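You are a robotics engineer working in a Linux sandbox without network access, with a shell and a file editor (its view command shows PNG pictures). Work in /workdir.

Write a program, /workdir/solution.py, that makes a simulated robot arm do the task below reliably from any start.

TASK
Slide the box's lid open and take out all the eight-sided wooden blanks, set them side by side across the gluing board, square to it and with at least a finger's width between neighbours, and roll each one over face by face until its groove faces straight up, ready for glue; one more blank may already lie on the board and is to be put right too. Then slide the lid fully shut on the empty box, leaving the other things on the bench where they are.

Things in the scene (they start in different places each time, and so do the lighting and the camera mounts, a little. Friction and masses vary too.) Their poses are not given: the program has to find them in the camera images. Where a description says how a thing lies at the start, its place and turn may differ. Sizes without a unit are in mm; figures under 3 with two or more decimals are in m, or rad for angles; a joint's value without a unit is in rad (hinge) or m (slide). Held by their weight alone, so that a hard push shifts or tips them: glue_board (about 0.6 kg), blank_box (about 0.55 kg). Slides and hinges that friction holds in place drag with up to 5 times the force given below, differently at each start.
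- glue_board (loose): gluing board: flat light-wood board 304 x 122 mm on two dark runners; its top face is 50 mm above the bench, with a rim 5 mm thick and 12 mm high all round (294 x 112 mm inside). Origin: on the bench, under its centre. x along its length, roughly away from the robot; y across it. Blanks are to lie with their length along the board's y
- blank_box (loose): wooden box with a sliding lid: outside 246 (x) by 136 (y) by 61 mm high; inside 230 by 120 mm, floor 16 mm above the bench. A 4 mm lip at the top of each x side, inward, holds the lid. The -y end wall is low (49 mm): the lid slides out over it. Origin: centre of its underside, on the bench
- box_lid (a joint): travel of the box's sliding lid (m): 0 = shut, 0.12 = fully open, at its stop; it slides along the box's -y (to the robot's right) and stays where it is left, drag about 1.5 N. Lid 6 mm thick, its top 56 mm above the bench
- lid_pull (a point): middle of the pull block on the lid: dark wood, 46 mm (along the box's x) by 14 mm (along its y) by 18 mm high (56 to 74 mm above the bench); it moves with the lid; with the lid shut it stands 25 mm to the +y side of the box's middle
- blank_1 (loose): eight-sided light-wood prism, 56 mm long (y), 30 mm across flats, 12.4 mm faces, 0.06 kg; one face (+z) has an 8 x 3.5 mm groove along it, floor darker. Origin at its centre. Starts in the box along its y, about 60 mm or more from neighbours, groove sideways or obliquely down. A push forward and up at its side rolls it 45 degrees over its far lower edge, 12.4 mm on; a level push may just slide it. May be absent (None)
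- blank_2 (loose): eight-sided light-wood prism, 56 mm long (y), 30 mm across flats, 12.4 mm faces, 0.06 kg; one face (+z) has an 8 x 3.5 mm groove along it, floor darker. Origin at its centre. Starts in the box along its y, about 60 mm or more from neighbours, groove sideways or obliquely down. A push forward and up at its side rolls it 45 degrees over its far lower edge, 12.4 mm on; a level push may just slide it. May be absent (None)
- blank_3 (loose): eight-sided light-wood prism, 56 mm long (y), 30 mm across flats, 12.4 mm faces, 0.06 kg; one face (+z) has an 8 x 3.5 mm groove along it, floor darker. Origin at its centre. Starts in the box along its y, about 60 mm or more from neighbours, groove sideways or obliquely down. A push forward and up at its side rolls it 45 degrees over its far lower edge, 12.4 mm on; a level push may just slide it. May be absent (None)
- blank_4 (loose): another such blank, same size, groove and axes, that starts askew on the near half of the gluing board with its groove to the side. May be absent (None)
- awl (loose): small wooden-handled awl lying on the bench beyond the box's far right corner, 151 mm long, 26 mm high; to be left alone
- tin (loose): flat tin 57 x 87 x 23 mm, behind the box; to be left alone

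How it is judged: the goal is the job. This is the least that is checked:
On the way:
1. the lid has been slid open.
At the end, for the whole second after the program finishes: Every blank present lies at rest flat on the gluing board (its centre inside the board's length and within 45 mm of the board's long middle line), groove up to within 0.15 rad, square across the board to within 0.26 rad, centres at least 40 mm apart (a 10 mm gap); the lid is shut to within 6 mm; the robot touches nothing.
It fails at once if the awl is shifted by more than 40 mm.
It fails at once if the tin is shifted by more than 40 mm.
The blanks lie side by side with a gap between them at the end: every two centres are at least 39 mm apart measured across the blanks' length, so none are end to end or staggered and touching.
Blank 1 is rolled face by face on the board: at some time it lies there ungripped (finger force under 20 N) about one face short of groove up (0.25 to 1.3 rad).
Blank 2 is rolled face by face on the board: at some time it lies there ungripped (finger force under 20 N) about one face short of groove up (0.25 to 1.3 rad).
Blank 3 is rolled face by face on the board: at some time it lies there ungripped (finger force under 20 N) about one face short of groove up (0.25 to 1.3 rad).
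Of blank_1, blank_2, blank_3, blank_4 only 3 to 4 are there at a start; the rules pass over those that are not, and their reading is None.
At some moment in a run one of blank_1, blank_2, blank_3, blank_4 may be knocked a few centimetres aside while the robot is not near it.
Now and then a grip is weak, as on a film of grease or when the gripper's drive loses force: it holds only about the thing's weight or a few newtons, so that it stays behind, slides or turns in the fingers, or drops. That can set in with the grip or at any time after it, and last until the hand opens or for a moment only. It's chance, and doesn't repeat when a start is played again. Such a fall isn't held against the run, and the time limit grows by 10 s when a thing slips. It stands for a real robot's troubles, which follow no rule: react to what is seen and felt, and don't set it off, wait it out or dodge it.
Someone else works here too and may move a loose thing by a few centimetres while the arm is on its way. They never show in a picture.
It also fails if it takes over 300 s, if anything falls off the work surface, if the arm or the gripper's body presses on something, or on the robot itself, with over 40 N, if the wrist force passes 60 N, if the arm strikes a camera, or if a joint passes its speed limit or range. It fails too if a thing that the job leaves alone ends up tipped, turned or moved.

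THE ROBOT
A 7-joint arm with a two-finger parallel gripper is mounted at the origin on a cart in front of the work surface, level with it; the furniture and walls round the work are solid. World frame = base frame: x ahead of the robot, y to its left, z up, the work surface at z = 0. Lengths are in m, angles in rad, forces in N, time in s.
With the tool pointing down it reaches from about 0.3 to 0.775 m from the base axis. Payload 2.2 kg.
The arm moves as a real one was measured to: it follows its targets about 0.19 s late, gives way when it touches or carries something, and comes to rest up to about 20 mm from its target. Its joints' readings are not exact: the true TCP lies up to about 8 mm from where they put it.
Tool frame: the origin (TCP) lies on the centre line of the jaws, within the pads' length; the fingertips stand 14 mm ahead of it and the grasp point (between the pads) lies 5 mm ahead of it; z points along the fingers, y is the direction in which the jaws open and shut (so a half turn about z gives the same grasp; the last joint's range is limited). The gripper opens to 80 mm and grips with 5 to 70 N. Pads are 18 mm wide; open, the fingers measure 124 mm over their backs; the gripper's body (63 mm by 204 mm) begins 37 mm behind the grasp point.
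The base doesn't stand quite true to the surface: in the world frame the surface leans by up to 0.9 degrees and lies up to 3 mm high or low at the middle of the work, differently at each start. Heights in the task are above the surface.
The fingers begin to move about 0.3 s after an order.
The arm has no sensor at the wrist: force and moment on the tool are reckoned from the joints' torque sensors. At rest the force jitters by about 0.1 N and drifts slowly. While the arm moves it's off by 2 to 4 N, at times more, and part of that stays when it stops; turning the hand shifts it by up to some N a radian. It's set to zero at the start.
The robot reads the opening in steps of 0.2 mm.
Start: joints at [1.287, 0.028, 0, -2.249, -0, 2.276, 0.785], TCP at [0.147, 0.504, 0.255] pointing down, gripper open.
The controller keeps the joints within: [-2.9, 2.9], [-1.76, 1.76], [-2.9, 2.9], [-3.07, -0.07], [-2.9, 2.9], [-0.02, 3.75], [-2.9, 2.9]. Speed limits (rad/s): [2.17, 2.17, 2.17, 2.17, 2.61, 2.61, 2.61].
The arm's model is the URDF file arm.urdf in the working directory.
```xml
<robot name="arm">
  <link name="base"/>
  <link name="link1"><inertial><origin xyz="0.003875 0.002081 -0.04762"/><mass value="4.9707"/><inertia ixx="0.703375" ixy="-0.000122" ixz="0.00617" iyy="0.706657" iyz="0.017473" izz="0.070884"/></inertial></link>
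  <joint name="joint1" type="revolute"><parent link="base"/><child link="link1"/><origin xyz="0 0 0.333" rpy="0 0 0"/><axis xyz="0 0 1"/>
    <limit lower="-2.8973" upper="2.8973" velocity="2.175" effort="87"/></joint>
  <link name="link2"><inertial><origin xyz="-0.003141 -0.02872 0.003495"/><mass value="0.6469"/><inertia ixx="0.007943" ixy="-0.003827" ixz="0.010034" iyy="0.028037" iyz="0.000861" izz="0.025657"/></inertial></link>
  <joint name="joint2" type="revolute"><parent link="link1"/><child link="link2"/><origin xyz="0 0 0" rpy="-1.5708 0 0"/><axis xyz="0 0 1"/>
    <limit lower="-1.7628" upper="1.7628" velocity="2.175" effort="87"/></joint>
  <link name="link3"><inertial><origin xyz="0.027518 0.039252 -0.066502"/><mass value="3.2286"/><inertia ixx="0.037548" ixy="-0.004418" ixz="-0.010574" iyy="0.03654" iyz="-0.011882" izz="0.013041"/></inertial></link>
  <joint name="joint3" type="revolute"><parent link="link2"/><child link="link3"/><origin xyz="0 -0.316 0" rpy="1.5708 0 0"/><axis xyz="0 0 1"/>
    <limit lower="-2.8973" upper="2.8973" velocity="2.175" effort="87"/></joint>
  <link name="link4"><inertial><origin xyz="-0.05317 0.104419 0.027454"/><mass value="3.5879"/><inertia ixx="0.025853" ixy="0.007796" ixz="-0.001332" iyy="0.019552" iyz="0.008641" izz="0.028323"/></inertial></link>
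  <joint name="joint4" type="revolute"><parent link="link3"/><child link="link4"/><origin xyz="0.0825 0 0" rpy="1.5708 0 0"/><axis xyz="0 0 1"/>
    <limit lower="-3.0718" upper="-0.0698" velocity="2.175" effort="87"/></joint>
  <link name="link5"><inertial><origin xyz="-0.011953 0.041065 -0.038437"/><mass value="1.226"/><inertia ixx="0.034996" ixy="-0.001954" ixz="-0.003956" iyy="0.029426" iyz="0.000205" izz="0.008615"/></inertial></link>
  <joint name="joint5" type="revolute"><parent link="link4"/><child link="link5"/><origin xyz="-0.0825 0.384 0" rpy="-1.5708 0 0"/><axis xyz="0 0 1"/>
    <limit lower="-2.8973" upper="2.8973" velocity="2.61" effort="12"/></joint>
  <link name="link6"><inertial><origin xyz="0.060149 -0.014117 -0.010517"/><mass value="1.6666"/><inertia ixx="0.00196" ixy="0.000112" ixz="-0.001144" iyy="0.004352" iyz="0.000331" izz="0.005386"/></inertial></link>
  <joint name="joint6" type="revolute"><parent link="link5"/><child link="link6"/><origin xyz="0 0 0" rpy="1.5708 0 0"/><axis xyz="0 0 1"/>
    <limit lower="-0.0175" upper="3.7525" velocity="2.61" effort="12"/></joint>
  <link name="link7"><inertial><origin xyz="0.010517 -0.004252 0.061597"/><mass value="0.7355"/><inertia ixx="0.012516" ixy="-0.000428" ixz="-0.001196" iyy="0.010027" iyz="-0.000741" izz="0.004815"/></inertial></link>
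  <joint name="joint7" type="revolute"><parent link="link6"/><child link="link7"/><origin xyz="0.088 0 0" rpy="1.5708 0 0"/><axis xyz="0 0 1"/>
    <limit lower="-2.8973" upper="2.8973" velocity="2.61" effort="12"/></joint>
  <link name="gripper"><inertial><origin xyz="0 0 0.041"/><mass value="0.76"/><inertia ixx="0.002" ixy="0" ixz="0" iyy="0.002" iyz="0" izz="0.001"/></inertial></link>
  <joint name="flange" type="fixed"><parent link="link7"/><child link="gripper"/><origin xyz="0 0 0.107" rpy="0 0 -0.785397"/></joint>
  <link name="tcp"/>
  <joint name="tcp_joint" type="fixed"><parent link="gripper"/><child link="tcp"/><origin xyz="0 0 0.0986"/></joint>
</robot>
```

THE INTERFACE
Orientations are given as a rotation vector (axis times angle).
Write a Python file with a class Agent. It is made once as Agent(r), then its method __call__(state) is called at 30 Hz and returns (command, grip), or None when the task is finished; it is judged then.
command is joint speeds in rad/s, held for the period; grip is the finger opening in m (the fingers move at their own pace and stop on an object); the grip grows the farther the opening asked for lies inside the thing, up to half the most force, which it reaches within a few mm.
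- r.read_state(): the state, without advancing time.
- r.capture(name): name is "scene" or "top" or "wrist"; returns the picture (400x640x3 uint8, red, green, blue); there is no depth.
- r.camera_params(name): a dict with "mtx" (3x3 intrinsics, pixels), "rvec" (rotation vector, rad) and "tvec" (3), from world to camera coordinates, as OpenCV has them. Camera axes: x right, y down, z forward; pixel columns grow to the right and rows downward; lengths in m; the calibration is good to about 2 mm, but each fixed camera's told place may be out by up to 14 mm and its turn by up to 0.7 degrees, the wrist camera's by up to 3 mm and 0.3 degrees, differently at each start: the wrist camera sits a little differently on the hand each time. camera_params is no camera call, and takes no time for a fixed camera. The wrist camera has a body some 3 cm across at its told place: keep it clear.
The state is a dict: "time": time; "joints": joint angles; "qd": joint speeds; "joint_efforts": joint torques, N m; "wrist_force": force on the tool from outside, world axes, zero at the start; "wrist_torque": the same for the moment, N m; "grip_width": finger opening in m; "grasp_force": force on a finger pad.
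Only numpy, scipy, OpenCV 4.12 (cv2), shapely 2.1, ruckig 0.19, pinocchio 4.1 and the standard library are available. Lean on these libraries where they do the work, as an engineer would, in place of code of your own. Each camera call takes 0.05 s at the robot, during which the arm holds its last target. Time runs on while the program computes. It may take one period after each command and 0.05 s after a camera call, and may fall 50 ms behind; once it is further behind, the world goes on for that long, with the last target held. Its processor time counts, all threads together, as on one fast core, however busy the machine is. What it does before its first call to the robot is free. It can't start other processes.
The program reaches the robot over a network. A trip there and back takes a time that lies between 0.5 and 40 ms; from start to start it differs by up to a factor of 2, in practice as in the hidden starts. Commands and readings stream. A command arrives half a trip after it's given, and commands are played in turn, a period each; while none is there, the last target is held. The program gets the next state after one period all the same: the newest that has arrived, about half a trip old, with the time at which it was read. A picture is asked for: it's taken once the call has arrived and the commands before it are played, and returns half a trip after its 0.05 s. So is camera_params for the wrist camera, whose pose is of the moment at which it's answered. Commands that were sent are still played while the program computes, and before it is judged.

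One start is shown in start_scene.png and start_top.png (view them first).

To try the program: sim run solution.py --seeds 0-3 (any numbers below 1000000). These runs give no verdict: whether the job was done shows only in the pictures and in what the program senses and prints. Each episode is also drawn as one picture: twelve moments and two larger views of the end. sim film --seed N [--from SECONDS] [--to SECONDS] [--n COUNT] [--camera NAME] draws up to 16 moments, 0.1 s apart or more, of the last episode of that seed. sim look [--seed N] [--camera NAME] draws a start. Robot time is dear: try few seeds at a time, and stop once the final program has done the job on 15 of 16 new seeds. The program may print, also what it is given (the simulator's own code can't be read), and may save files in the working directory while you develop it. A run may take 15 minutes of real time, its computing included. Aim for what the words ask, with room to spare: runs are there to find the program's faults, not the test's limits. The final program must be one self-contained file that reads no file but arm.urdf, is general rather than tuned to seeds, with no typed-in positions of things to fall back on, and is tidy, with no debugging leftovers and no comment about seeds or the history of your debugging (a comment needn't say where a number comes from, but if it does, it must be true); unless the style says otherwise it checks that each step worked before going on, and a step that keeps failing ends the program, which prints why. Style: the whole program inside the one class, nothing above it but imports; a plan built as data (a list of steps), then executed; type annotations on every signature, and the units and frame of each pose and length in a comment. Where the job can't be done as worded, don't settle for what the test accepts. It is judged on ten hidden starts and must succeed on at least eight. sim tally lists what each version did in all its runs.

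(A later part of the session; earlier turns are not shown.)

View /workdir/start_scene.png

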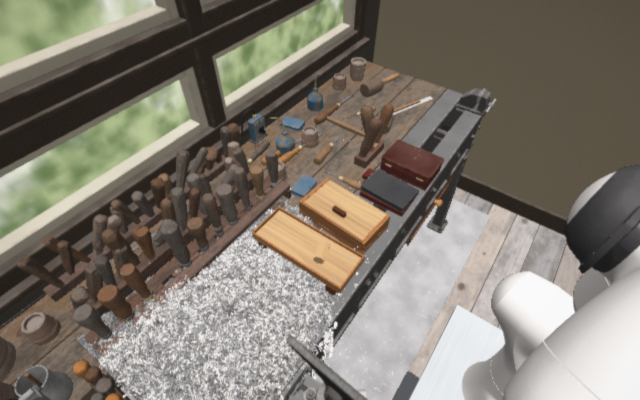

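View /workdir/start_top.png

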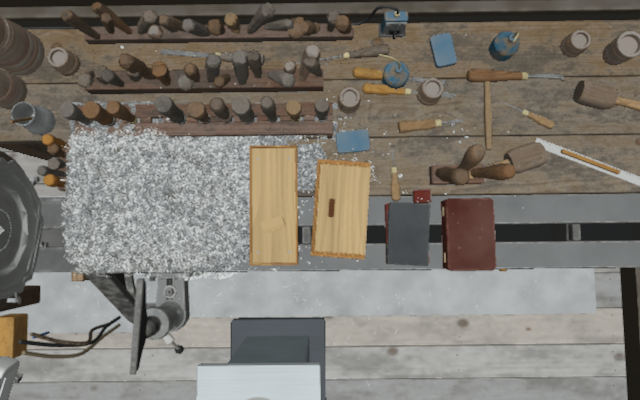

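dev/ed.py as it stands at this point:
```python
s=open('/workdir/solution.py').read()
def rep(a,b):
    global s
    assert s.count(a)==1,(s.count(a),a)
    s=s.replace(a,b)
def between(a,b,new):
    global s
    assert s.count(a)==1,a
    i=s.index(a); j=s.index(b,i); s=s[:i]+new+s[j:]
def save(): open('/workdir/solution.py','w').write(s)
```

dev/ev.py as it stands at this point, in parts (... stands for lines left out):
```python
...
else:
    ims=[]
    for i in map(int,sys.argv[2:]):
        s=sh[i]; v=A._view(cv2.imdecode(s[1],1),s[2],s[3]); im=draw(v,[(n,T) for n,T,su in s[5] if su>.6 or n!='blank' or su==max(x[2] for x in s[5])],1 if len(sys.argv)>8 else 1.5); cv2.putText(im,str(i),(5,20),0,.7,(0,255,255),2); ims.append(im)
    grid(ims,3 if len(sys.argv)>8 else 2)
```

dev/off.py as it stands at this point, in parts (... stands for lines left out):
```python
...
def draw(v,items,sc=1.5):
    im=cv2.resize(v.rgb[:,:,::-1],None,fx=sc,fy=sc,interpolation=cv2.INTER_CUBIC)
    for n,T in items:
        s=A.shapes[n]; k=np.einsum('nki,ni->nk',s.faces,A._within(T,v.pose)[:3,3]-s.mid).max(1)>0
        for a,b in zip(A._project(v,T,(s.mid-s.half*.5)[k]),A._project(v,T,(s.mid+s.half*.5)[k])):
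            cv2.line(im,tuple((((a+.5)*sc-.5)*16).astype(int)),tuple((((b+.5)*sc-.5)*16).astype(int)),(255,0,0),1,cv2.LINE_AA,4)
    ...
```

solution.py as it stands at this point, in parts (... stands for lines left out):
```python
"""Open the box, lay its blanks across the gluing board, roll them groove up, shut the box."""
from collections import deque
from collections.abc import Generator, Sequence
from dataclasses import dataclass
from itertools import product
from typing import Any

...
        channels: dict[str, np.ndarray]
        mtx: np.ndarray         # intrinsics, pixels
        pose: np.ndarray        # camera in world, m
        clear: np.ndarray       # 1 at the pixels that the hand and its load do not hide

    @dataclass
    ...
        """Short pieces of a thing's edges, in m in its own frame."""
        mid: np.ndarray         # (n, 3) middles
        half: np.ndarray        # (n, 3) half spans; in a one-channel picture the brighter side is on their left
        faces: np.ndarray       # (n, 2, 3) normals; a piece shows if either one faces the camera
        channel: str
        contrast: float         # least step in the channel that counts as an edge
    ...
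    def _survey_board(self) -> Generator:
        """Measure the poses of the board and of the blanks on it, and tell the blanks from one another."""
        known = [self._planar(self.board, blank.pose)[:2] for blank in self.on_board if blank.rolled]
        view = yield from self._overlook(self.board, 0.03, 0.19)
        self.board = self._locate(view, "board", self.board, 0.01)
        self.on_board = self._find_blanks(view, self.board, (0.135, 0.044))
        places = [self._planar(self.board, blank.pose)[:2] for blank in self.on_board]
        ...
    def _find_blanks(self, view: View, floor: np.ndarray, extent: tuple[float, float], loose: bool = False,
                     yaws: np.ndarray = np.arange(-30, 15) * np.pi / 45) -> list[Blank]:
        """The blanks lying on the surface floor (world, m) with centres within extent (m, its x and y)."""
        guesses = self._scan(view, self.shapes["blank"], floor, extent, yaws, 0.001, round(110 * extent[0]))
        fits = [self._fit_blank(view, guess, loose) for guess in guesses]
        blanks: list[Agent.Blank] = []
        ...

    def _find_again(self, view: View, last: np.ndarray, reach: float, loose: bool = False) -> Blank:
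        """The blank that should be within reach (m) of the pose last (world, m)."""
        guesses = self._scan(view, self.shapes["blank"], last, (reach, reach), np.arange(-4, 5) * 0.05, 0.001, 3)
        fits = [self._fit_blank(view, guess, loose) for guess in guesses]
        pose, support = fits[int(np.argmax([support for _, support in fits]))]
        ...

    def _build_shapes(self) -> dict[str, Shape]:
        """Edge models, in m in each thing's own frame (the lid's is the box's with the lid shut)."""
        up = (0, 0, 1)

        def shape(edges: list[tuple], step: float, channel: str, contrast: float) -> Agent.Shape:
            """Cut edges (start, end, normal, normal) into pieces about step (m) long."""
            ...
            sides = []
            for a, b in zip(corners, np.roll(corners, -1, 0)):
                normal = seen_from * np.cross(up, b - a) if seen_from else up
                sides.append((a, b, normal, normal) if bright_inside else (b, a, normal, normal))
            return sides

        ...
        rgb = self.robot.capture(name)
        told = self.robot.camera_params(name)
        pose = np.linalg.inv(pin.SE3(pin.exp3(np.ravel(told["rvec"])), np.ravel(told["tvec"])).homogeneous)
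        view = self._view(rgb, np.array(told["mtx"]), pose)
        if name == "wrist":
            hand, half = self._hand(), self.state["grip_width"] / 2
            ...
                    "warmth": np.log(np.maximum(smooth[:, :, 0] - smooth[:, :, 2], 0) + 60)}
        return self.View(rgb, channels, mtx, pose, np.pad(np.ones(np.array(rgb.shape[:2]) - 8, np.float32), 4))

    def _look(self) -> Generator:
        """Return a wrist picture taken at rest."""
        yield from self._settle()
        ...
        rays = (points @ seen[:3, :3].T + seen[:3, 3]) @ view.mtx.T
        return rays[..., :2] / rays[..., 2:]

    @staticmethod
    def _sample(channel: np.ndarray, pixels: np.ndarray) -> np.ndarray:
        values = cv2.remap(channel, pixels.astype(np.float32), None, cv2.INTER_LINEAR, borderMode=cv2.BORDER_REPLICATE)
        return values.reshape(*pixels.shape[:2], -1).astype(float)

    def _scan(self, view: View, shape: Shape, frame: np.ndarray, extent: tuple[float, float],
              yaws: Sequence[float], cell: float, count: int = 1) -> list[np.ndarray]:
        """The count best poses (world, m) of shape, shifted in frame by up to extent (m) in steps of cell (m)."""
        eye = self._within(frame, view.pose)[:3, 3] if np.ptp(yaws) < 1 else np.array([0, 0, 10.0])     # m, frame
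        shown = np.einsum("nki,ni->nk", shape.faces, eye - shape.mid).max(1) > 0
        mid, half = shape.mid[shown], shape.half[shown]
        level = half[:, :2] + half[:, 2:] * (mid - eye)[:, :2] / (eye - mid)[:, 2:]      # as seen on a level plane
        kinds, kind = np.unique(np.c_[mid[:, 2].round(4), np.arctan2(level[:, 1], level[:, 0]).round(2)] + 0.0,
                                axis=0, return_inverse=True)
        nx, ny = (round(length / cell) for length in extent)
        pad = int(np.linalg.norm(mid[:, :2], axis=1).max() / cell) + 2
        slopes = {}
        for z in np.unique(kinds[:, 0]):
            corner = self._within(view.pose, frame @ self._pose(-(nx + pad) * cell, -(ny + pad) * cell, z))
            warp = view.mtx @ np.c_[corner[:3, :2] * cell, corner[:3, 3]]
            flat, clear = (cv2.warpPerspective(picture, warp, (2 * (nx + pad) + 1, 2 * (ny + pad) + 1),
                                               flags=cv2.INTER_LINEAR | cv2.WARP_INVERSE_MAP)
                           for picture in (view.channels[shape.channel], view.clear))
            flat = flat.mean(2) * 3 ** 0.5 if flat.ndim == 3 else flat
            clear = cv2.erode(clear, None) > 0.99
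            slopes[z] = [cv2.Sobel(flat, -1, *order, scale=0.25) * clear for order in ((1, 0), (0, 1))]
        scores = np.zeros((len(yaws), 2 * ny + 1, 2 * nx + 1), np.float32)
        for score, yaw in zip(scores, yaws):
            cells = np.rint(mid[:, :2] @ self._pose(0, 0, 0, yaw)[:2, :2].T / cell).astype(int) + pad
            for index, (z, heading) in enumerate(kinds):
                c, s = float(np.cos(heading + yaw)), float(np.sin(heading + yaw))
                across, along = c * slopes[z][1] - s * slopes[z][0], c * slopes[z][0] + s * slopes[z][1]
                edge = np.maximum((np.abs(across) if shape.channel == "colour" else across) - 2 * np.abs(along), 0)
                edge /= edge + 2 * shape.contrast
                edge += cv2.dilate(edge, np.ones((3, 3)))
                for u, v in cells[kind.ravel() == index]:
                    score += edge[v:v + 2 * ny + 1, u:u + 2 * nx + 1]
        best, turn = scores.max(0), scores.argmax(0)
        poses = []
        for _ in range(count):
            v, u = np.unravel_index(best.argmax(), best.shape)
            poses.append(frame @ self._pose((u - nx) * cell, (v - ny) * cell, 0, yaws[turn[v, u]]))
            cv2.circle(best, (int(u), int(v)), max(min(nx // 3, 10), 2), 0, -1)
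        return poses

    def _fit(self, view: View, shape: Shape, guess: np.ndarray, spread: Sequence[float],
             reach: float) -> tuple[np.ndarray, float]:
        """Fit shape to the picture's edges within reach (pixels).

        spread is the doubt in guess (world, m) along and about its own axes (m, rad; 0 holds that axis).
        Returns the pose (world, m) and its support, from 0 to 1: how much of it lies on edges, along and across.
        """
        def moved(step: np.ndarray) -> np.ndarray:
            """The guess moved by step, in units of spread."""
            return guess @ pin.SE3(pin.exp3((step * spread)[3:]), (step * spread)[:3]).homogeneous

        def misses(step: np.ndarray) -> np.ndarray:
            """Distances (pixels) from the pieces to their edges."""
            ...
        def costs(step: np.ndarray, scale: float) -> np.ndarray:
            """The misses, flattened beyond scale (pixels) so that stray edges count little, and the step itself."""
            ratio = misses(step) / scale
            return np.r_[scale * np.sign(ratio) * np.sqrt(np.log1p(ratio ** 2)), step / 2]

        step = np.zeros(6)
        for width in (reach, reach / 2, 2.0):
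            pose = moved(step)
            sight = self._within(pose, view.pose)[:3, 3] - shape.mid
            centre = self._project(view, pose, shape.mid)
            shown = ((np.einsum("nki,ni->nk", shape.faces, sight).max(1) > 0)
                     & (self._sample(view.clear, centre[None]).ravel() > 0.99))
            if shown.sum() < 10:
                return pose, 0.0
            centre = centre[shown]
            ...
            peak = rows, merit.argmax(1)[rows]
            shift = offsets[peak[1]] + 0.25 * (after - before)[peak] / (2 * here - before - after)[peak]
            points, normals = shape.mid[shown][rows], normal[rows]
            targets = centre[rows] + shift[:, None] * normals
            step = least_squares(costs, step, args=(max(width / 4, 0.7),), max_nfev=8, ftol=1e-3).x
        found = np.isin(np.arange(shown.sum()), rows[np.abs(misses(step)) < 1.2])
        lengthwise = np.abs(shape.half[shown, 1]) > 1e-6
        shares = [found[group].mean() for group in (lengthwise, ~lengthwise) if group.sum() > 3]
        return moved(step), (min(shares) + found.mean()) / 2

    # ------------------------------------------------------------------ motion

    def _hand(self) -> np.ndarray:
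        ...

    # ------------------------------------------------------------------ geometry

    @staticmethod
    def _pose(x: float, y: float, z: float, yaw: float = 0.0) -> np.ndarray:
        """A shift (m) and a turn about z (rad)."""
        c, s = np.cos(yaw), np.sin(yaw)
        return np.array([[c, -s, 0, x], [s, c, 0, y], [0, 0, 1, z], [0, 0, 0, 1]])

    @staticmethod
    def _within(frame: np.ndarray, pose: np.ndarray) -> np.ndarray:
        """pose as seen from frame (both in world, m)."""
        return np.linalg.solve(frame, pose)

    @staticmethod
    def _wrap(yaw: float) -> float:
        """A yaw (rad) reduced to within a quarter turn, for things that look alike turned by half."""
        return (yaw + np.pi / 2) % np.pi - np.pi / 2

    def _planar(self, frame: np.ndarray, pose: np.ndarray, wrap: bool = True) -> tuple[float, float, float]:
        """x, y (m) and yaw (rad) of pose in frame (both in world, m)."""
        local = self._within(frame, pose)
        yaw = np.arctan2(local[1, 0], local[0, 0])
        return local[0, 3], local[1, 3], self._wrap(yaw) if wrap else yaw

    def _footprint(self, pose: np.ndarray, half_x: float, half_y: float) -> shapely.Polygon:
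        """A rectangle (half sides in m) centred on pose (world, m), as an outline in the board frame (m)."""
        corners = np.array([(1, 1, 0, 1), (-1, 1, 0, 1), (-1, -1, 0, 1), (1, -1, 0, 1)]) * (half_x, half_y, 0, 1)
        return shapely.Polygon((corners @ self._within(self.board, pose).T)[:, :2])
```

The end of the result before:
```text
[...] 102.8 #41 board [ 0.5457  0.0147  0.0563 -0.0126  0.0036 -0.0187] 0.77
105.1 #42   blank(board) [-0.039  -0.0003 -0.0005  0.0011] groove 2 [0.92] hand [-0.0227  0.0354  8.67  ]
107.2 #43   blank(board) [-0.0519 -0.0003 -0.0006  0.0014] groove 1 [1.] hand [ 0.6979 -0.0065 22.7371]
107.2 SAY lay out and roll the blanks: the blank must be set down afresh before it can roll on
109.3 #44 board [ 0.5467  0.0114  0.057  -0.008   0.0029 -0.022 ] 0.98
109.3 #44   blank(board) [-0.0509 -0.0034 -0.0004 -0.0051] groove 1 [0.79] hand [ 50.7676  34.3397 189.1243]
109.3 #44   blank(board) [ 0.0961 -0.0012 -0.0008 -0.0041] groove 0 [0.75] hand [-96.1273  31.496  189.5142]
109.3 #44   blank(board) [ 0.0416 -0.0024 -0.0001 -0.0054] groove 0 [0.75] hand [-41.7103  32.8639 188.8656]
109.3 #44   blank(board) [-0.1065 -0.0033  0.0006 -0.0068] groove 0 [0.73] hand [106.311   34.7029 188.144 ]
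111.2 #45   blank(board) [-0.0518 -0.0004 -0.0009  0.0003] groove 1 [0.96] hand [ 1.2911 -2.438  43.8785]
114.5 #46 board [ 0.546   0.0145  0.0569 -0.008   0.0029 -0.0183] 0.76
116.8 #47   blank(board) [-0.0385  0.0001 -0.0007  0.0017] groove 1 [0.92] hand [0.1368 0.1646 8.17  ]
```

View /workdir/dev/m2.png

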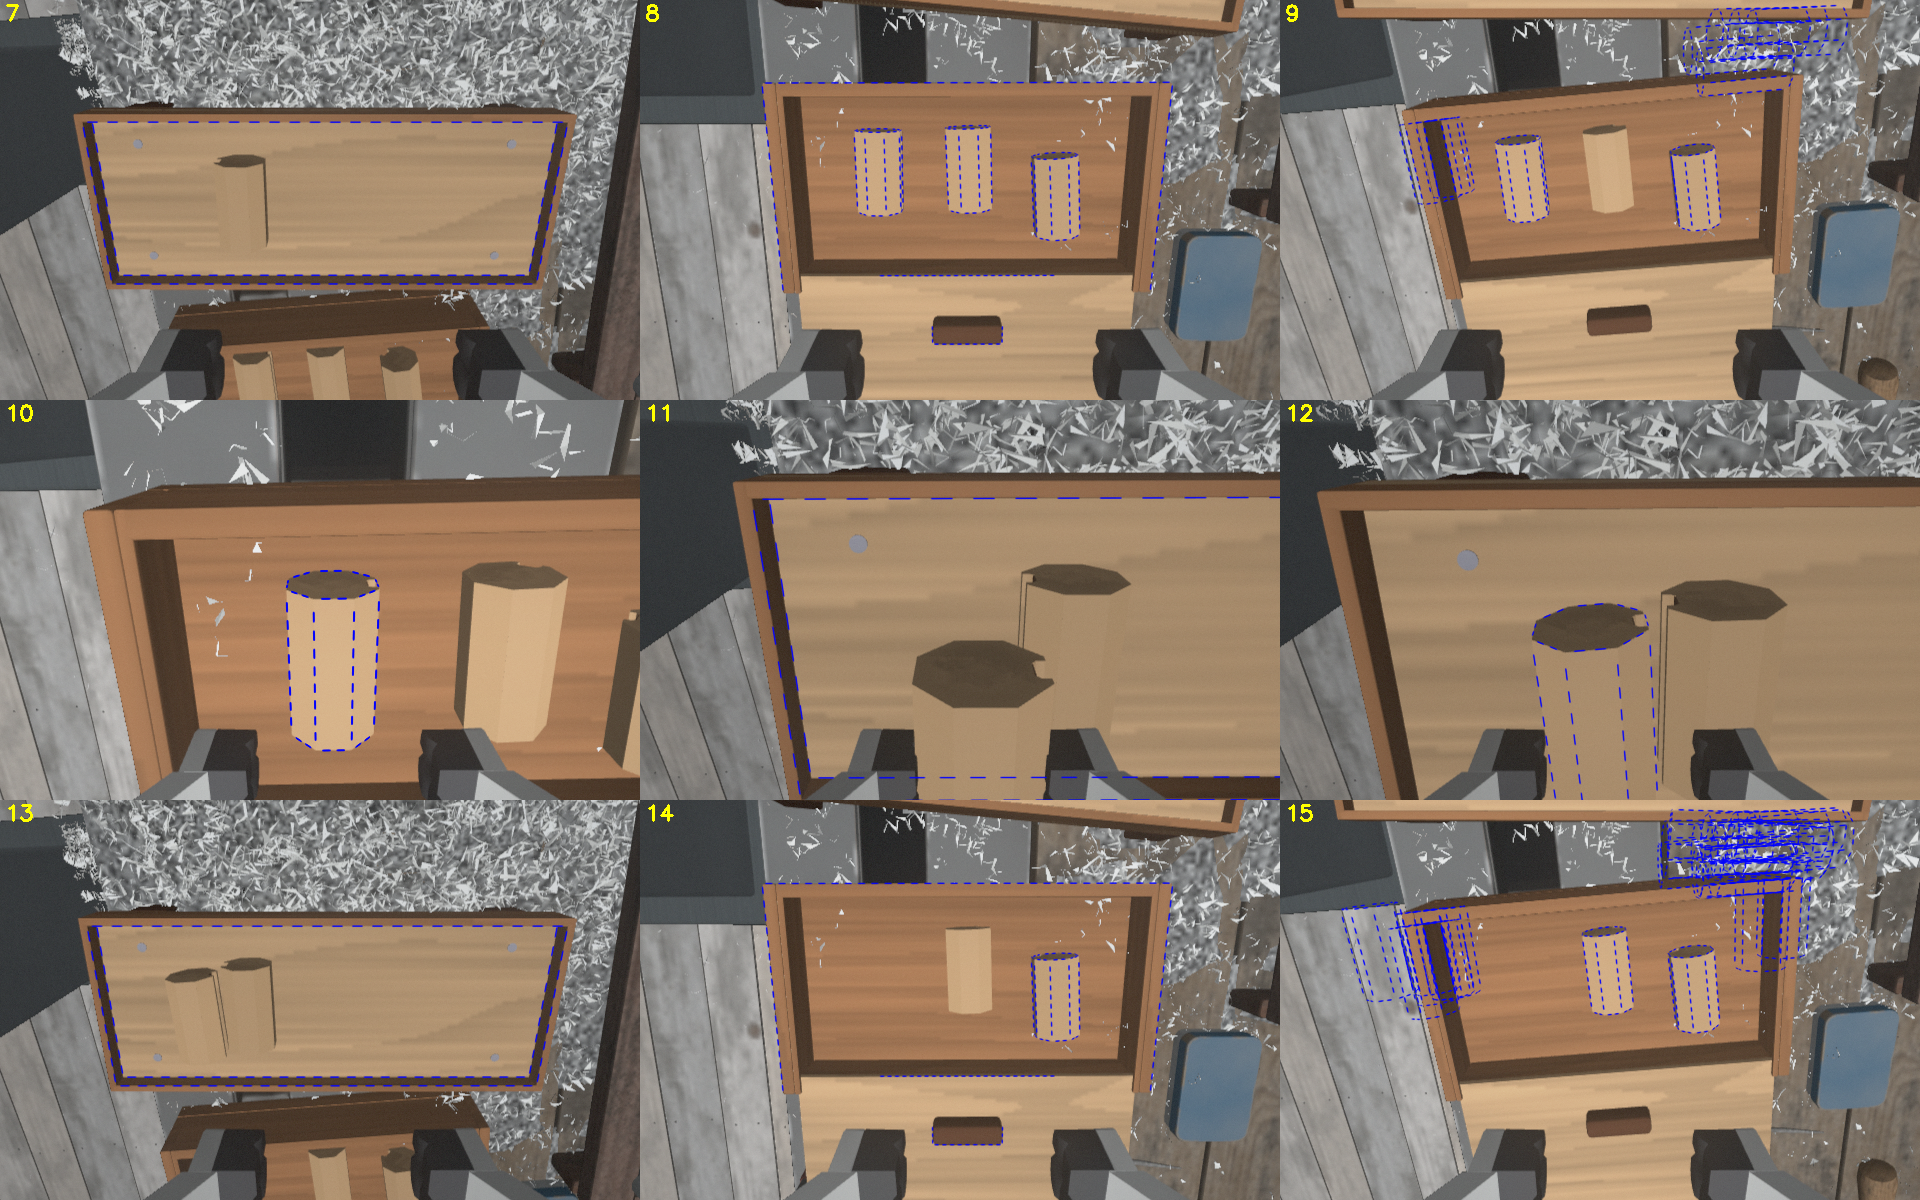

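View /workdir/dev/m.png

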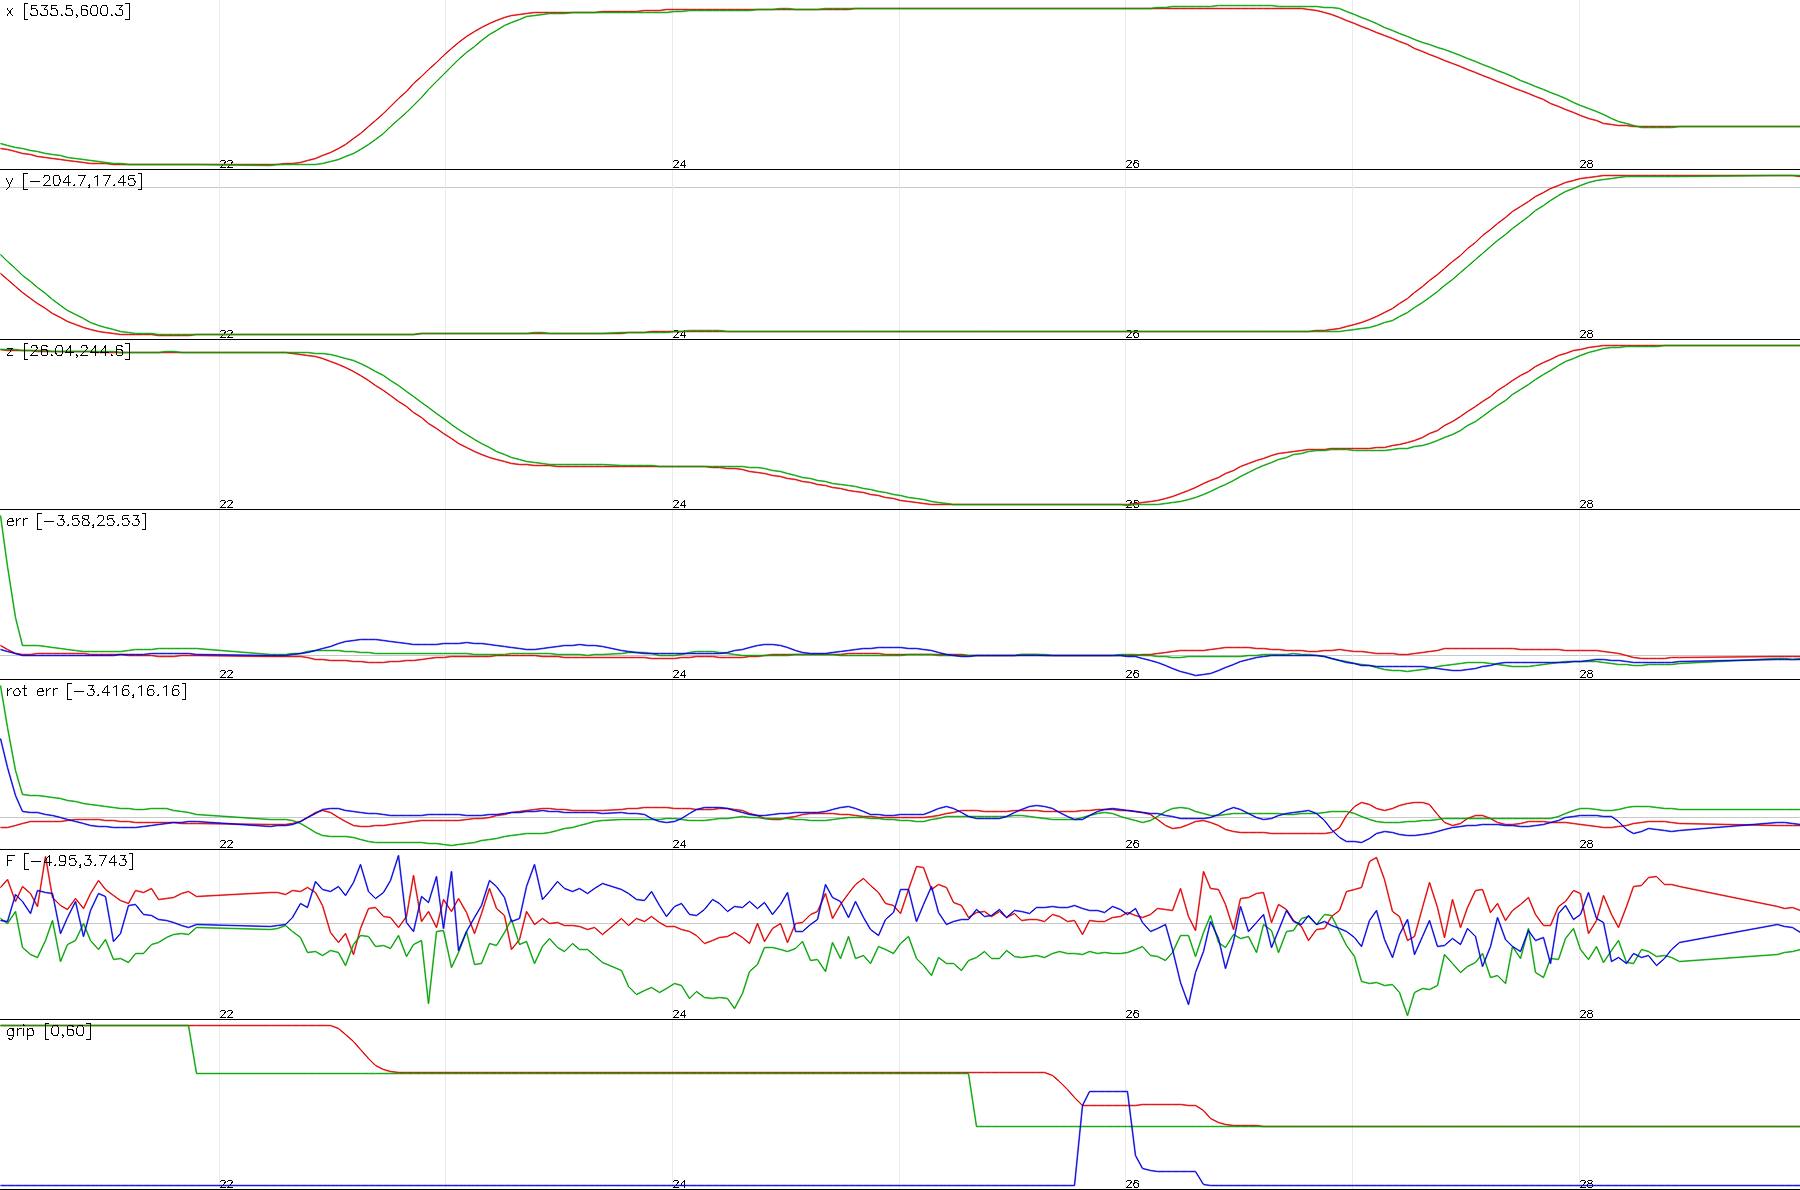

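```bash
cd /workdir; cat > dev/e5.py <<'E'
from ed import *
rep("from dataclasses import dataclass","from dataclasses import dataclass, replace")
rep("# (n, 2, 3) normals; a piece shows if either one faces the camera","# (n, 2, 3) normals of the faces that meet there, or zero")
rep("# 1 at the pixels that the hand and its load do not hide","# 1 at the pixels that may be used")
rep("(a, b, normal, normal) if bright_inside else (b, a, normal, normal)","(a, b, normal, none) if bright_inside else (b, a, normal, none)")
rep("        up = (0, 0, 1)\n","        up, none = (0, 0, 1), (0, 0, 0)\n")
import ed
ed.s=ed.s.replace(", up, up)",", up, none)")
between("        view = self._view(rgb, np.array","    def _look(",'''        # Logarithmic channels make the edges' contrast independent of the exposure.
        smooth = cv2.GaussianBlur(rgb.astype(np.float32), (0, 0), 0.7)
        channels = {"colour": np.log(smooth + 20), "light": np.log(smooth[:, :, 1] + 60),
                    "warmth": np.log(np.maximum(smooth[:, :, 0] - smooth[:, :, 2], 0) + 60)}
        view = self.View(rgb, channels, np.array(told["mtx"]), pose, np.pad(np.ones(np.array(rgb.shape[:2]) - 8, np.float32), 4))
        if name == "wrist":
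            hand, half = self._hand(), self.state["grip_width"] / 2
            view.pose[:3, 3] += hand[:3, :3] @ self.camera_fix
            for side in (-1, 1):
                finger = (-0.01, 0.01), (side * (half - 0.0005), side * (half + self.FINGER_BASE)), (0, 0.04)
                view.clear *= 1 - self._cover(view, hand, *finger)
        return view

    def _cover(self, view: View, pose: np.ndarray, *ranges: Sequence[float]) -> np.ndarray:
        """Picture that is 1 where a cuboid appears; ranges are its x, y and z (m) in the frame pose (world, m)."""
        corners = self._project(view, pose, np.array(list(product(*ranges))))
        return cv2.fillConvexPoly(np.zeros_like(view.clear), cv2.convexHull(np.rint(corners).astype(np.int32)), 1)

    def _past_load(self, view: View) -> View:
        """The view without the part that a gripped blank hides."""
        half = self.state["grip_width"] / 2
        if half < self.opening / 2 + 0.002:
            return view
        reach = self.HALF_LENGTH + 0.01 if half < 0.02 else self.RADIUS + 0.003
        load = self._cover(view, self._hand(), (-reach, reach), (-half - 0.002, half + 0.002), (-0.01, 0.022))
        return replace(view, clear=view.clear * (1 - load))

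    def _past_walls(self, view: View, place: np.ndarray) -> View:
        """The view cut down to the opening of the board's rim or the box's walls, whichever is nearer place (world, m)."""
        if np.linalg.norm(self._within(self.board, place)[1, 3]) < np.linalg.norm(self._within(self.box, place)[1, 3]):
            frame, (x, y), z = self.board, self.BOARD_INSIDE, self.RIM
        else:
            frame, (x, y), z = self.box, self.BOX_MOUTH, self.BOX_TOP
        return replace(view, clear=view.clear * self._cover(view, frame, (-x, x), (-y, y - 0.001), [z]))

''')
between("    def _scan(","        best, turn =",'''    @staticmethod
    def _outline(shape: Shape, eye: np.ndarray) -> tuple[np.ndarray, np.ndarray]:
        """Which pieces show as edges from eye (m, the shape's frame), and which of them border an upright face.

        Upright faces are dark in any light; faces that look upwards may all be as light as the board.
        """
        facing = np.einsum("nki,ni->nk", shape.faces, eye - shape.mid) > 0
        upright = np.any(facing & (np.abs(shape.faces[:, :, 2]) < 0.1), 1)
        return upright | (facing.sum(1) == 1), upright

    def _scan(self, view: View, shape: Shape, frame: np.ndarray, extent: tuple[float, float],
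              yaws: Sequence[float], cell: float, count: int = 1) -> list[np.ndarray]:
        """The count best poses (world, m) of shape, shifted in frame by up to extent (m) in steps of cell (m).

        The picture is mapped onto the level planes that hold the edges, where a shift of the shape is a shift of pixels.
        """
        nx, ny = (round(length / cell) for length in extent)
        pad = int(np.linalg.norm(shape.mid[:, :2], axis=1).max() / cell) + 2
        heights = shape.mid[:, 2].round(4)
        slopes = {}
        for z in np.unique(heights):
            corner = self._within(view.pose, frame @ self._pose(-(nx + pad) * cell, -(ny + pad) * cell, z))
            warp = view.mtx @ np.c_[corner[:3, :2] * cell, corner[:3, 3]]
            flat, clear = (cv2.warpPerspective(picture, warp, (2 * (nx + pad) + 1, 2 * (ny + pad) + 1),
                                               flags=cv2.INTER_LINEAR | cv2.WARP_INVERSE_MAP)
                           for picture in (view.channels[shape.channel], view.clear))
            clear = np.atleast_3d(cv2.erode(clear, None) > 0.99)
            gx, gy = (np.atleast_3d(cv2.Sobel(flat, -1, *order, scale=0.25)) * clear for order in ((1, 0), (0, 1)))
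            slopes[z] = gx[:, :, 0], gy[:, :, 0], (gx * gx).sum(2), (gx * gy).sum(2), (gy * gy).sum(2)

        @cache
        def edges(z: float, sector: int) -> np.ndarray:
            """How much each cell at height z (m) looks like an edge that heads sector sixteenths of a half turn from x."""
            c, s = math.cos(sector * math.pi / 16), math.sin(sector * math.pi / 16)
            gx, gy, xx, xy, yy = slopes[z]
            across = s * s * xx - 2 * c * s * xy + c * c * yy
            edge = np.sqrt(np.maximum(across - 4 * (xx + yy - across), 0))
            if shape.channel != "colour":
                edge *= c * gy > s * gx
            edge /= edge + 0.15
            return edge + cv2.dilate(edge, None)

        scores = np.zeros((len(yaws), 2 * ny + 1, 2 * nx + 1), np.float32)
        for score, yaw in zip(scores, yaws):
            turn = self._pose(0, 0, 0, yaw)
            eye = self._within(frame @ turn, view.pose)[:3, 3]
            shown = self._outline(shape, eye)[0]
            mid, half = shape.mid[shown], shape.half[shown]
            level = half[:, :2] + half[:, 2:] * (mid - eye)[:, :2] / (eye - mid)[:, 2:]      # as seen on a level plane
            sectors = np.rint((np.arctan2(level[:, 1], level[:, 0]) + yaw) * 16 / np.pi).astype(int)
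            sectors %= 16 if shape.channel == "colour" else 32
            cells = np.rint(mid[:, :2] @ turn[:2, :2].T / cell).astype(int) + pad
            for (u, v), z, sector in zip(cells, heights[shown], sectors):
                score += edges(z, sector)[v:v + 2 * ny + 1, u:u + 2 * nx + 1]
            score /= np.sqrt(shown.sum())
''')
rep("from itertools import product","from functools import cache\nfrom itertools import product")
rep("from collections import deque","import math\nfrom collections import deque")
between("            sight = self._within(pose, view.pose)","            if shown.sum() < 10",'''            centre = self._project(view, pose, shape.mid)
            shown, upright = self._outline(shape, self._within(pose, view.pose)[:3, 3])
            shown &= self._sample(view.clear, centre[None]).ravel() > 0.99
''')
rep("            targets = centre[rows] + shift[:, None] * normals\n","            targets = centre[rows] + shift[:, None] * normals\n            weights = np.minimum(here[peak] / 0.15, 1)\n")
rep("np.r_[scale * np.sign(ratio)","np.r_[weights * scale * np.sign(ratio)")
between("        found = np.isin(","    # ------------------------------------------------------------------ motion",'''        near = np.abs(misses(step)) < 1.2
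        found, strong = (np.isin(np.arange(shown.sum()), rows[good]) for good in (near, near & (weights > 0.8)))
        lengthwise = np.abs(shape.half[shown, 1]) > 1e-6
        support = 0.0
        for hits, used in ((found, np.ones_like(found)), (strong, upright[shown])):
            shares = [hits[used & group].mean() for group in (lengthwise, ~lengthwise) if np.sum(used & group) > 3]
            if used.sum() >= 10:
                support = max(support, (min(shares) + hits[used].mean()) / 2)
        return moved(step), support

''')
rep("self._overlook(self.board, 0.03, 0.19)\n","self._overlook(self.board, 0.055, 0.18)\n        view = self._past_load(view)\n")
rep('''        guesses = self._scan(view, self.shapes["blank"], floor''','''        view = view if loose else self._past_walls(view, floor)
        guesses = self._scan(view, self.shapes["blank"], floor''')
rep('''        guesses = self._scan(view, self.shapes["blank"], last''','''        view = view if loose else self._past_walls(view, last)
        guesses = self._scan(view, self.shapes["blank"], last''')
save()
E
python dev/e5.py; python - <<'E'
s=open('/workdir/dev/ev.py').read()
s=s.replace("v=A._view(cv2.imdecode(s[1],1),s[2],s[3])","v=W(s)")
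open('/workdir/dev/ev.py','w').write(s)
s=open('/workdir/dev/off.py').read()
s=s.replace("k=np.einsum('nki,ni->nk',s.faces,A._within(T,v.pose)[:3,3]-s.mid).max(1)>0","k=A._outline(s,A._within(T,v.pose)[:3,3])[0]")
open('/workdir/dev/off.py','w').write(s)
E
mv dev/r_*.pk dev/old; cat > dev/t6.py <<'E'
from off import *
def job(fn):
  log,sh,ev=pickle.load(open(fn,'rb')); tr=[];fa=[];o=[];cl=[];tm=[]; A.opening=.08
  A.box=[x for s in sh for x in s[5] if x[0]=='box'][0][1] if any(x[0]=='box' for s in sh for x in s[5]) else A._pose(0,9,0)
  for i,s in enumerate(sh):
    if not s[5]: continue
    v=W(s); n=s[5][0][0]; h=A._hand(); z=h[2,3]
    if n in('board','box') and z>.2:
        T=max([x for x in s[5] if x[0]==n],key=lambda x:x[2])[1]; setattr(A,n,T)
        fl=T if n=='board' else T@A._pose(0,0,.016); ext=(.135,.044) if n=='board' else (.103,.048)
        if n=='box' and A._planar(T,[x for x in s[5] if x[0]=='lid'][0][1])[1]>-.1: continue
        v=A._past_walls(v,fl); t=time.time()
        gs=A._scan(v,A.shapes['blank'],fl,ext,np.arange(-30,15)*np.pi/45,.001,14); fits=[(*A._fit_blank(v,g,False),k) for k,g in enumerate(gs)]; fits.sort(key=lambda x:-x[1]); tk=[]; tm.append(time.time()-t); g=''
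        for P,su,k in fits:
            q=A._footprint(P,.012,.025)
            if any(q.intersects(k) for k in tk): continue
            if su>.68: tk.append(q); tr.append((round(su,2),i,k)); g+=str(A._read_groove(v,P))[0:2].replace('No','?')
            else: fa.append((round(su,2),i))
        o.append(f'{i}{n[2]}:{g}')
    elif n=='blank' and z<.15:
        B=max(s[5],key=lambda x:x[2])[1]; x,y,_=A._planar(A.board,h); zz=A._within(A.board,B)[2,3]
        g=A.board@A._pose(x,y,0 if zz>-.02 else -.0355,A._planar(A.board,B,False)[2]); L=[]; of=A._fit_blank
        def f(*a):
            r=of(*a); L.append(r[1]); return r
        A._fit_blank=f
        try: b=A._find_again(v,g,.012).groove
        except Exception: b='FAIL'
        del A._fit_blank; cl.append(f'{i}:{b}/{max(L):.2f}')
  return f"{fn} t{np.mean(tm):.2f}\n {' '.join(o)}\n true {sorted(tr)[:5]} maxrank {max([x[2] for x in tr],default=0)}\n false {sorted(fa)[-4:]}\n close {' '.join(cl)}".replace('np.float64','')
from multiprocessing import Pool
for r in Pool(4).map(job,sys.argv[1:],1): print(r)
E
OMP_NUM_THREADS=1 python dev/t6.py dev/old/r_*.pk
```

```text
dev/old/r_140470.pk t0.50
 1a:-2 6x:??? 7a:-2 13a:0 14x:???? 20a:0 21x:?? 28a:00 31a:00 32x:? 36a:00 37x:? 41a:000 42x:? 49a:0000 50x: 51x: 54a:0000
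 true [((0.72), 14, 13), ((0.83), 28, 0), ((0.84), 37, 0), ((0.87), 41, 0), ((0.87), 54, 0)] maxrank 13
 false [((0.49), 50), ((0.5), 42), ((0.64), 6), ((0.65), 6)]
 close 8:-2/0.96 10:-2/1.00 11:-1/0.90 12:0/1.00 15:2/0.96 17:2/0.94 18:1/0.95 19:0/1.00 22:-3/1.00 24:-3/1.00 25:-2/0.95 26:-1/0.95 27:0/1.00 29:0/1.00 33:3/0.96 34:0/1.00 38:3/0.96 39:0/0.96 43:3/1.00 45:3/1.00 46:2/0.95 47:1/0.95 48:0/1.00
dev/old/r_142628.pk t0.73
 1a:-2 6x:??? 7a:-2 8x:??? 13a:-2? 14x:?? 17a:-2? 18x:?? 21a:-2? 22x:?? 25a:?-2 26x:??
 true [((0.87), 7, 0), ((0.87), 13, 1), ((0.87), 17, 1), ((0.88), 6, 0), ((0.88), 8, 0)] maxrank 2
 false [((0.27), 1), ((0.29), 1), ((0.29), 7), ((0.32), 7)]
 close 10:2/1.00 12:2/0.94 16:3/0.96 20:-3/0.92 24:-3/0.92 28:3/0.96
dev/old/r_145464.pk t0.79
 1a:-2 6x:?? 7a:? 13a:0 14x:?? 20a:00 21x:? 23a:00 24x:? 31a:000 32x: 33x: 36a:000
 true [((0.73), 36, 1), ((0.84), 36, 0), ((0.87), 13, 0), ((0.87), 31, 0), ((0.88), 20, 0)] maxrank 2
 false [((0.39), 33), ((0.4), 24), ((0.41), 14), ((0.42), 33)]
 close 8:-2/1.00 10:-2/1.00 11:-1/1.00 12:0/1.00 15:2/1.00 17:2/1.00 18:1/1.00 19:0/1.00 22:None/1.00 25:-3/0.96 27:-3/1.00 28:-2/1.00 29:-1/1.00 30:0/1.00
dev/old/r_147056.pk t0.53
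 1a:-2 6x:??? 7a:-2 13a:0 14x:??? 21a:00 22x:?? 29a:000 30x:? 32a:000 33x:? 39a:0000 40x: 43a:0000 44x: 46a:0000 47x: 50a:0000 51x: 53a:0000 54x: 57a:0000 58x:
 true [((0.87), 46, 1), ((0.88), 21, 1), ((0.88), 29, 0), ((0.88), 32, 0), ((0.88), 32, 2)] maxrank 3
 false [((0.52), 43), ((0.52), 46), ((0.52), 57), ((0.55), 50)]
 close 8:-2/0.96 10:-2/1.00 11:-1/1.00 12:0/1.00 15:-3/0.93 17:-3/1.00 18:-2/1.00 19:-1/1.00 20:0/1.00 23:3/0.93 25:3/1.00 26:2/1.00 27:1/0.95 28:0/1.00 31:None/0.91 34:2/1.00 36:2/1.00 37:1/1.00 38:0/1.00 42:FAIL/0.00 45:FAIL/0.28 49:FAIL/0.00 52:FAIL/0.29 56:FAIL/0.00 60:FAIL/0.26
dev/old/r_149217.pk t0.54
 1a:-2 6x:? 7a:-2 8x:?? 10a:-2 11x:?? 15a:-2-3 22a:-2 23x: 28a:-2 33a:-2
 true [((0.73), 8, 13), ((0.86), 33, 0), ((0.87), 1, 0), ((0.87), 7, 0), ((0.87), 10, 0)] maxrank 13
 false [((0.51), 11), ((0.56), 23), ((0.61), 11), ((0.68), 23)]
 close 9:-3/0.96 12:-3/0.96 14:-3/0.94 16:-3/0.88 18:-3/1.00 19:-2/0.95 20:-1/1.00 21:0/1.00 29:0/1.00 31:0/1.00 32:1/1.00 34:-2/1.00 36:-2/0.94
dev/old/r_161369.pk t0.51
 1a:? 6x:??? 7a:? 13a:0 14x:??? 21a:00 24a:00 25x:?? 31a:000 32x:? 39a:0000 40x: 41x: 44a:0000
 true [((0.83), 21, 1), ((0.83), 24, 1), ((0.83), 31, 2), ((0.83), 44, 3), ((0.84), 6, 1)] maxrank 3
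 false [((0.4), 25), ((0.42), 41), ((0.44), 40), ((0.48), 14)]
 close 8:-2/0.96 10:-2/1.00 11:-1/1.00 12:0/0.94 15:3/0.96 17:3/0.94 18:2/0.94 19:1/0.94 20:0/1.00 22:0/1.00 26:2/0.96 28:2/0.94 29:1/0.94 30:0/1.00 33:-3/0.93 35:-3/0.94 36:-2/1.00 37:-1/1.00 38:0/0.94
dev/old/r_190176.pk t0.81
 1a:-2 6x:??? 7a:? 13a: 14x:??? 21a:0 22x:?? 29a:000 30x:? 32a:000 33x:? 35a:00 36x:? 38a:00 39x:? 44a:?000 49a:000 50x: 51x: 54a:000
 true [((0.83), 35, 1), ((0.83), 44, 4), ((0.83), 54, 2), ((0.84), 30, 0), ((0.87), 1, 0)] maxrank 4
 false [((0.43), 30), ((0.44), 6), ((0.44), 14), ((0.44), 33)]
 close 8:-2/1.00 10:-2/1.00 11:-1/1.00 12:0/0.94 15:-3/0.96 17:-3/1.00 18:-2/1.00 19:-1/1.00 20:0/0.94 23:3/0.96 25:3/0.94 26:2/1.00 27:1/1.00 28:0/0.94 31:2/1.00 34:2/1.00 37:2/1.00 40:2/1.00 42:2/0.94 43:1/1.00 45:None/1.00 47:1/0.94 48:0/0.94
```

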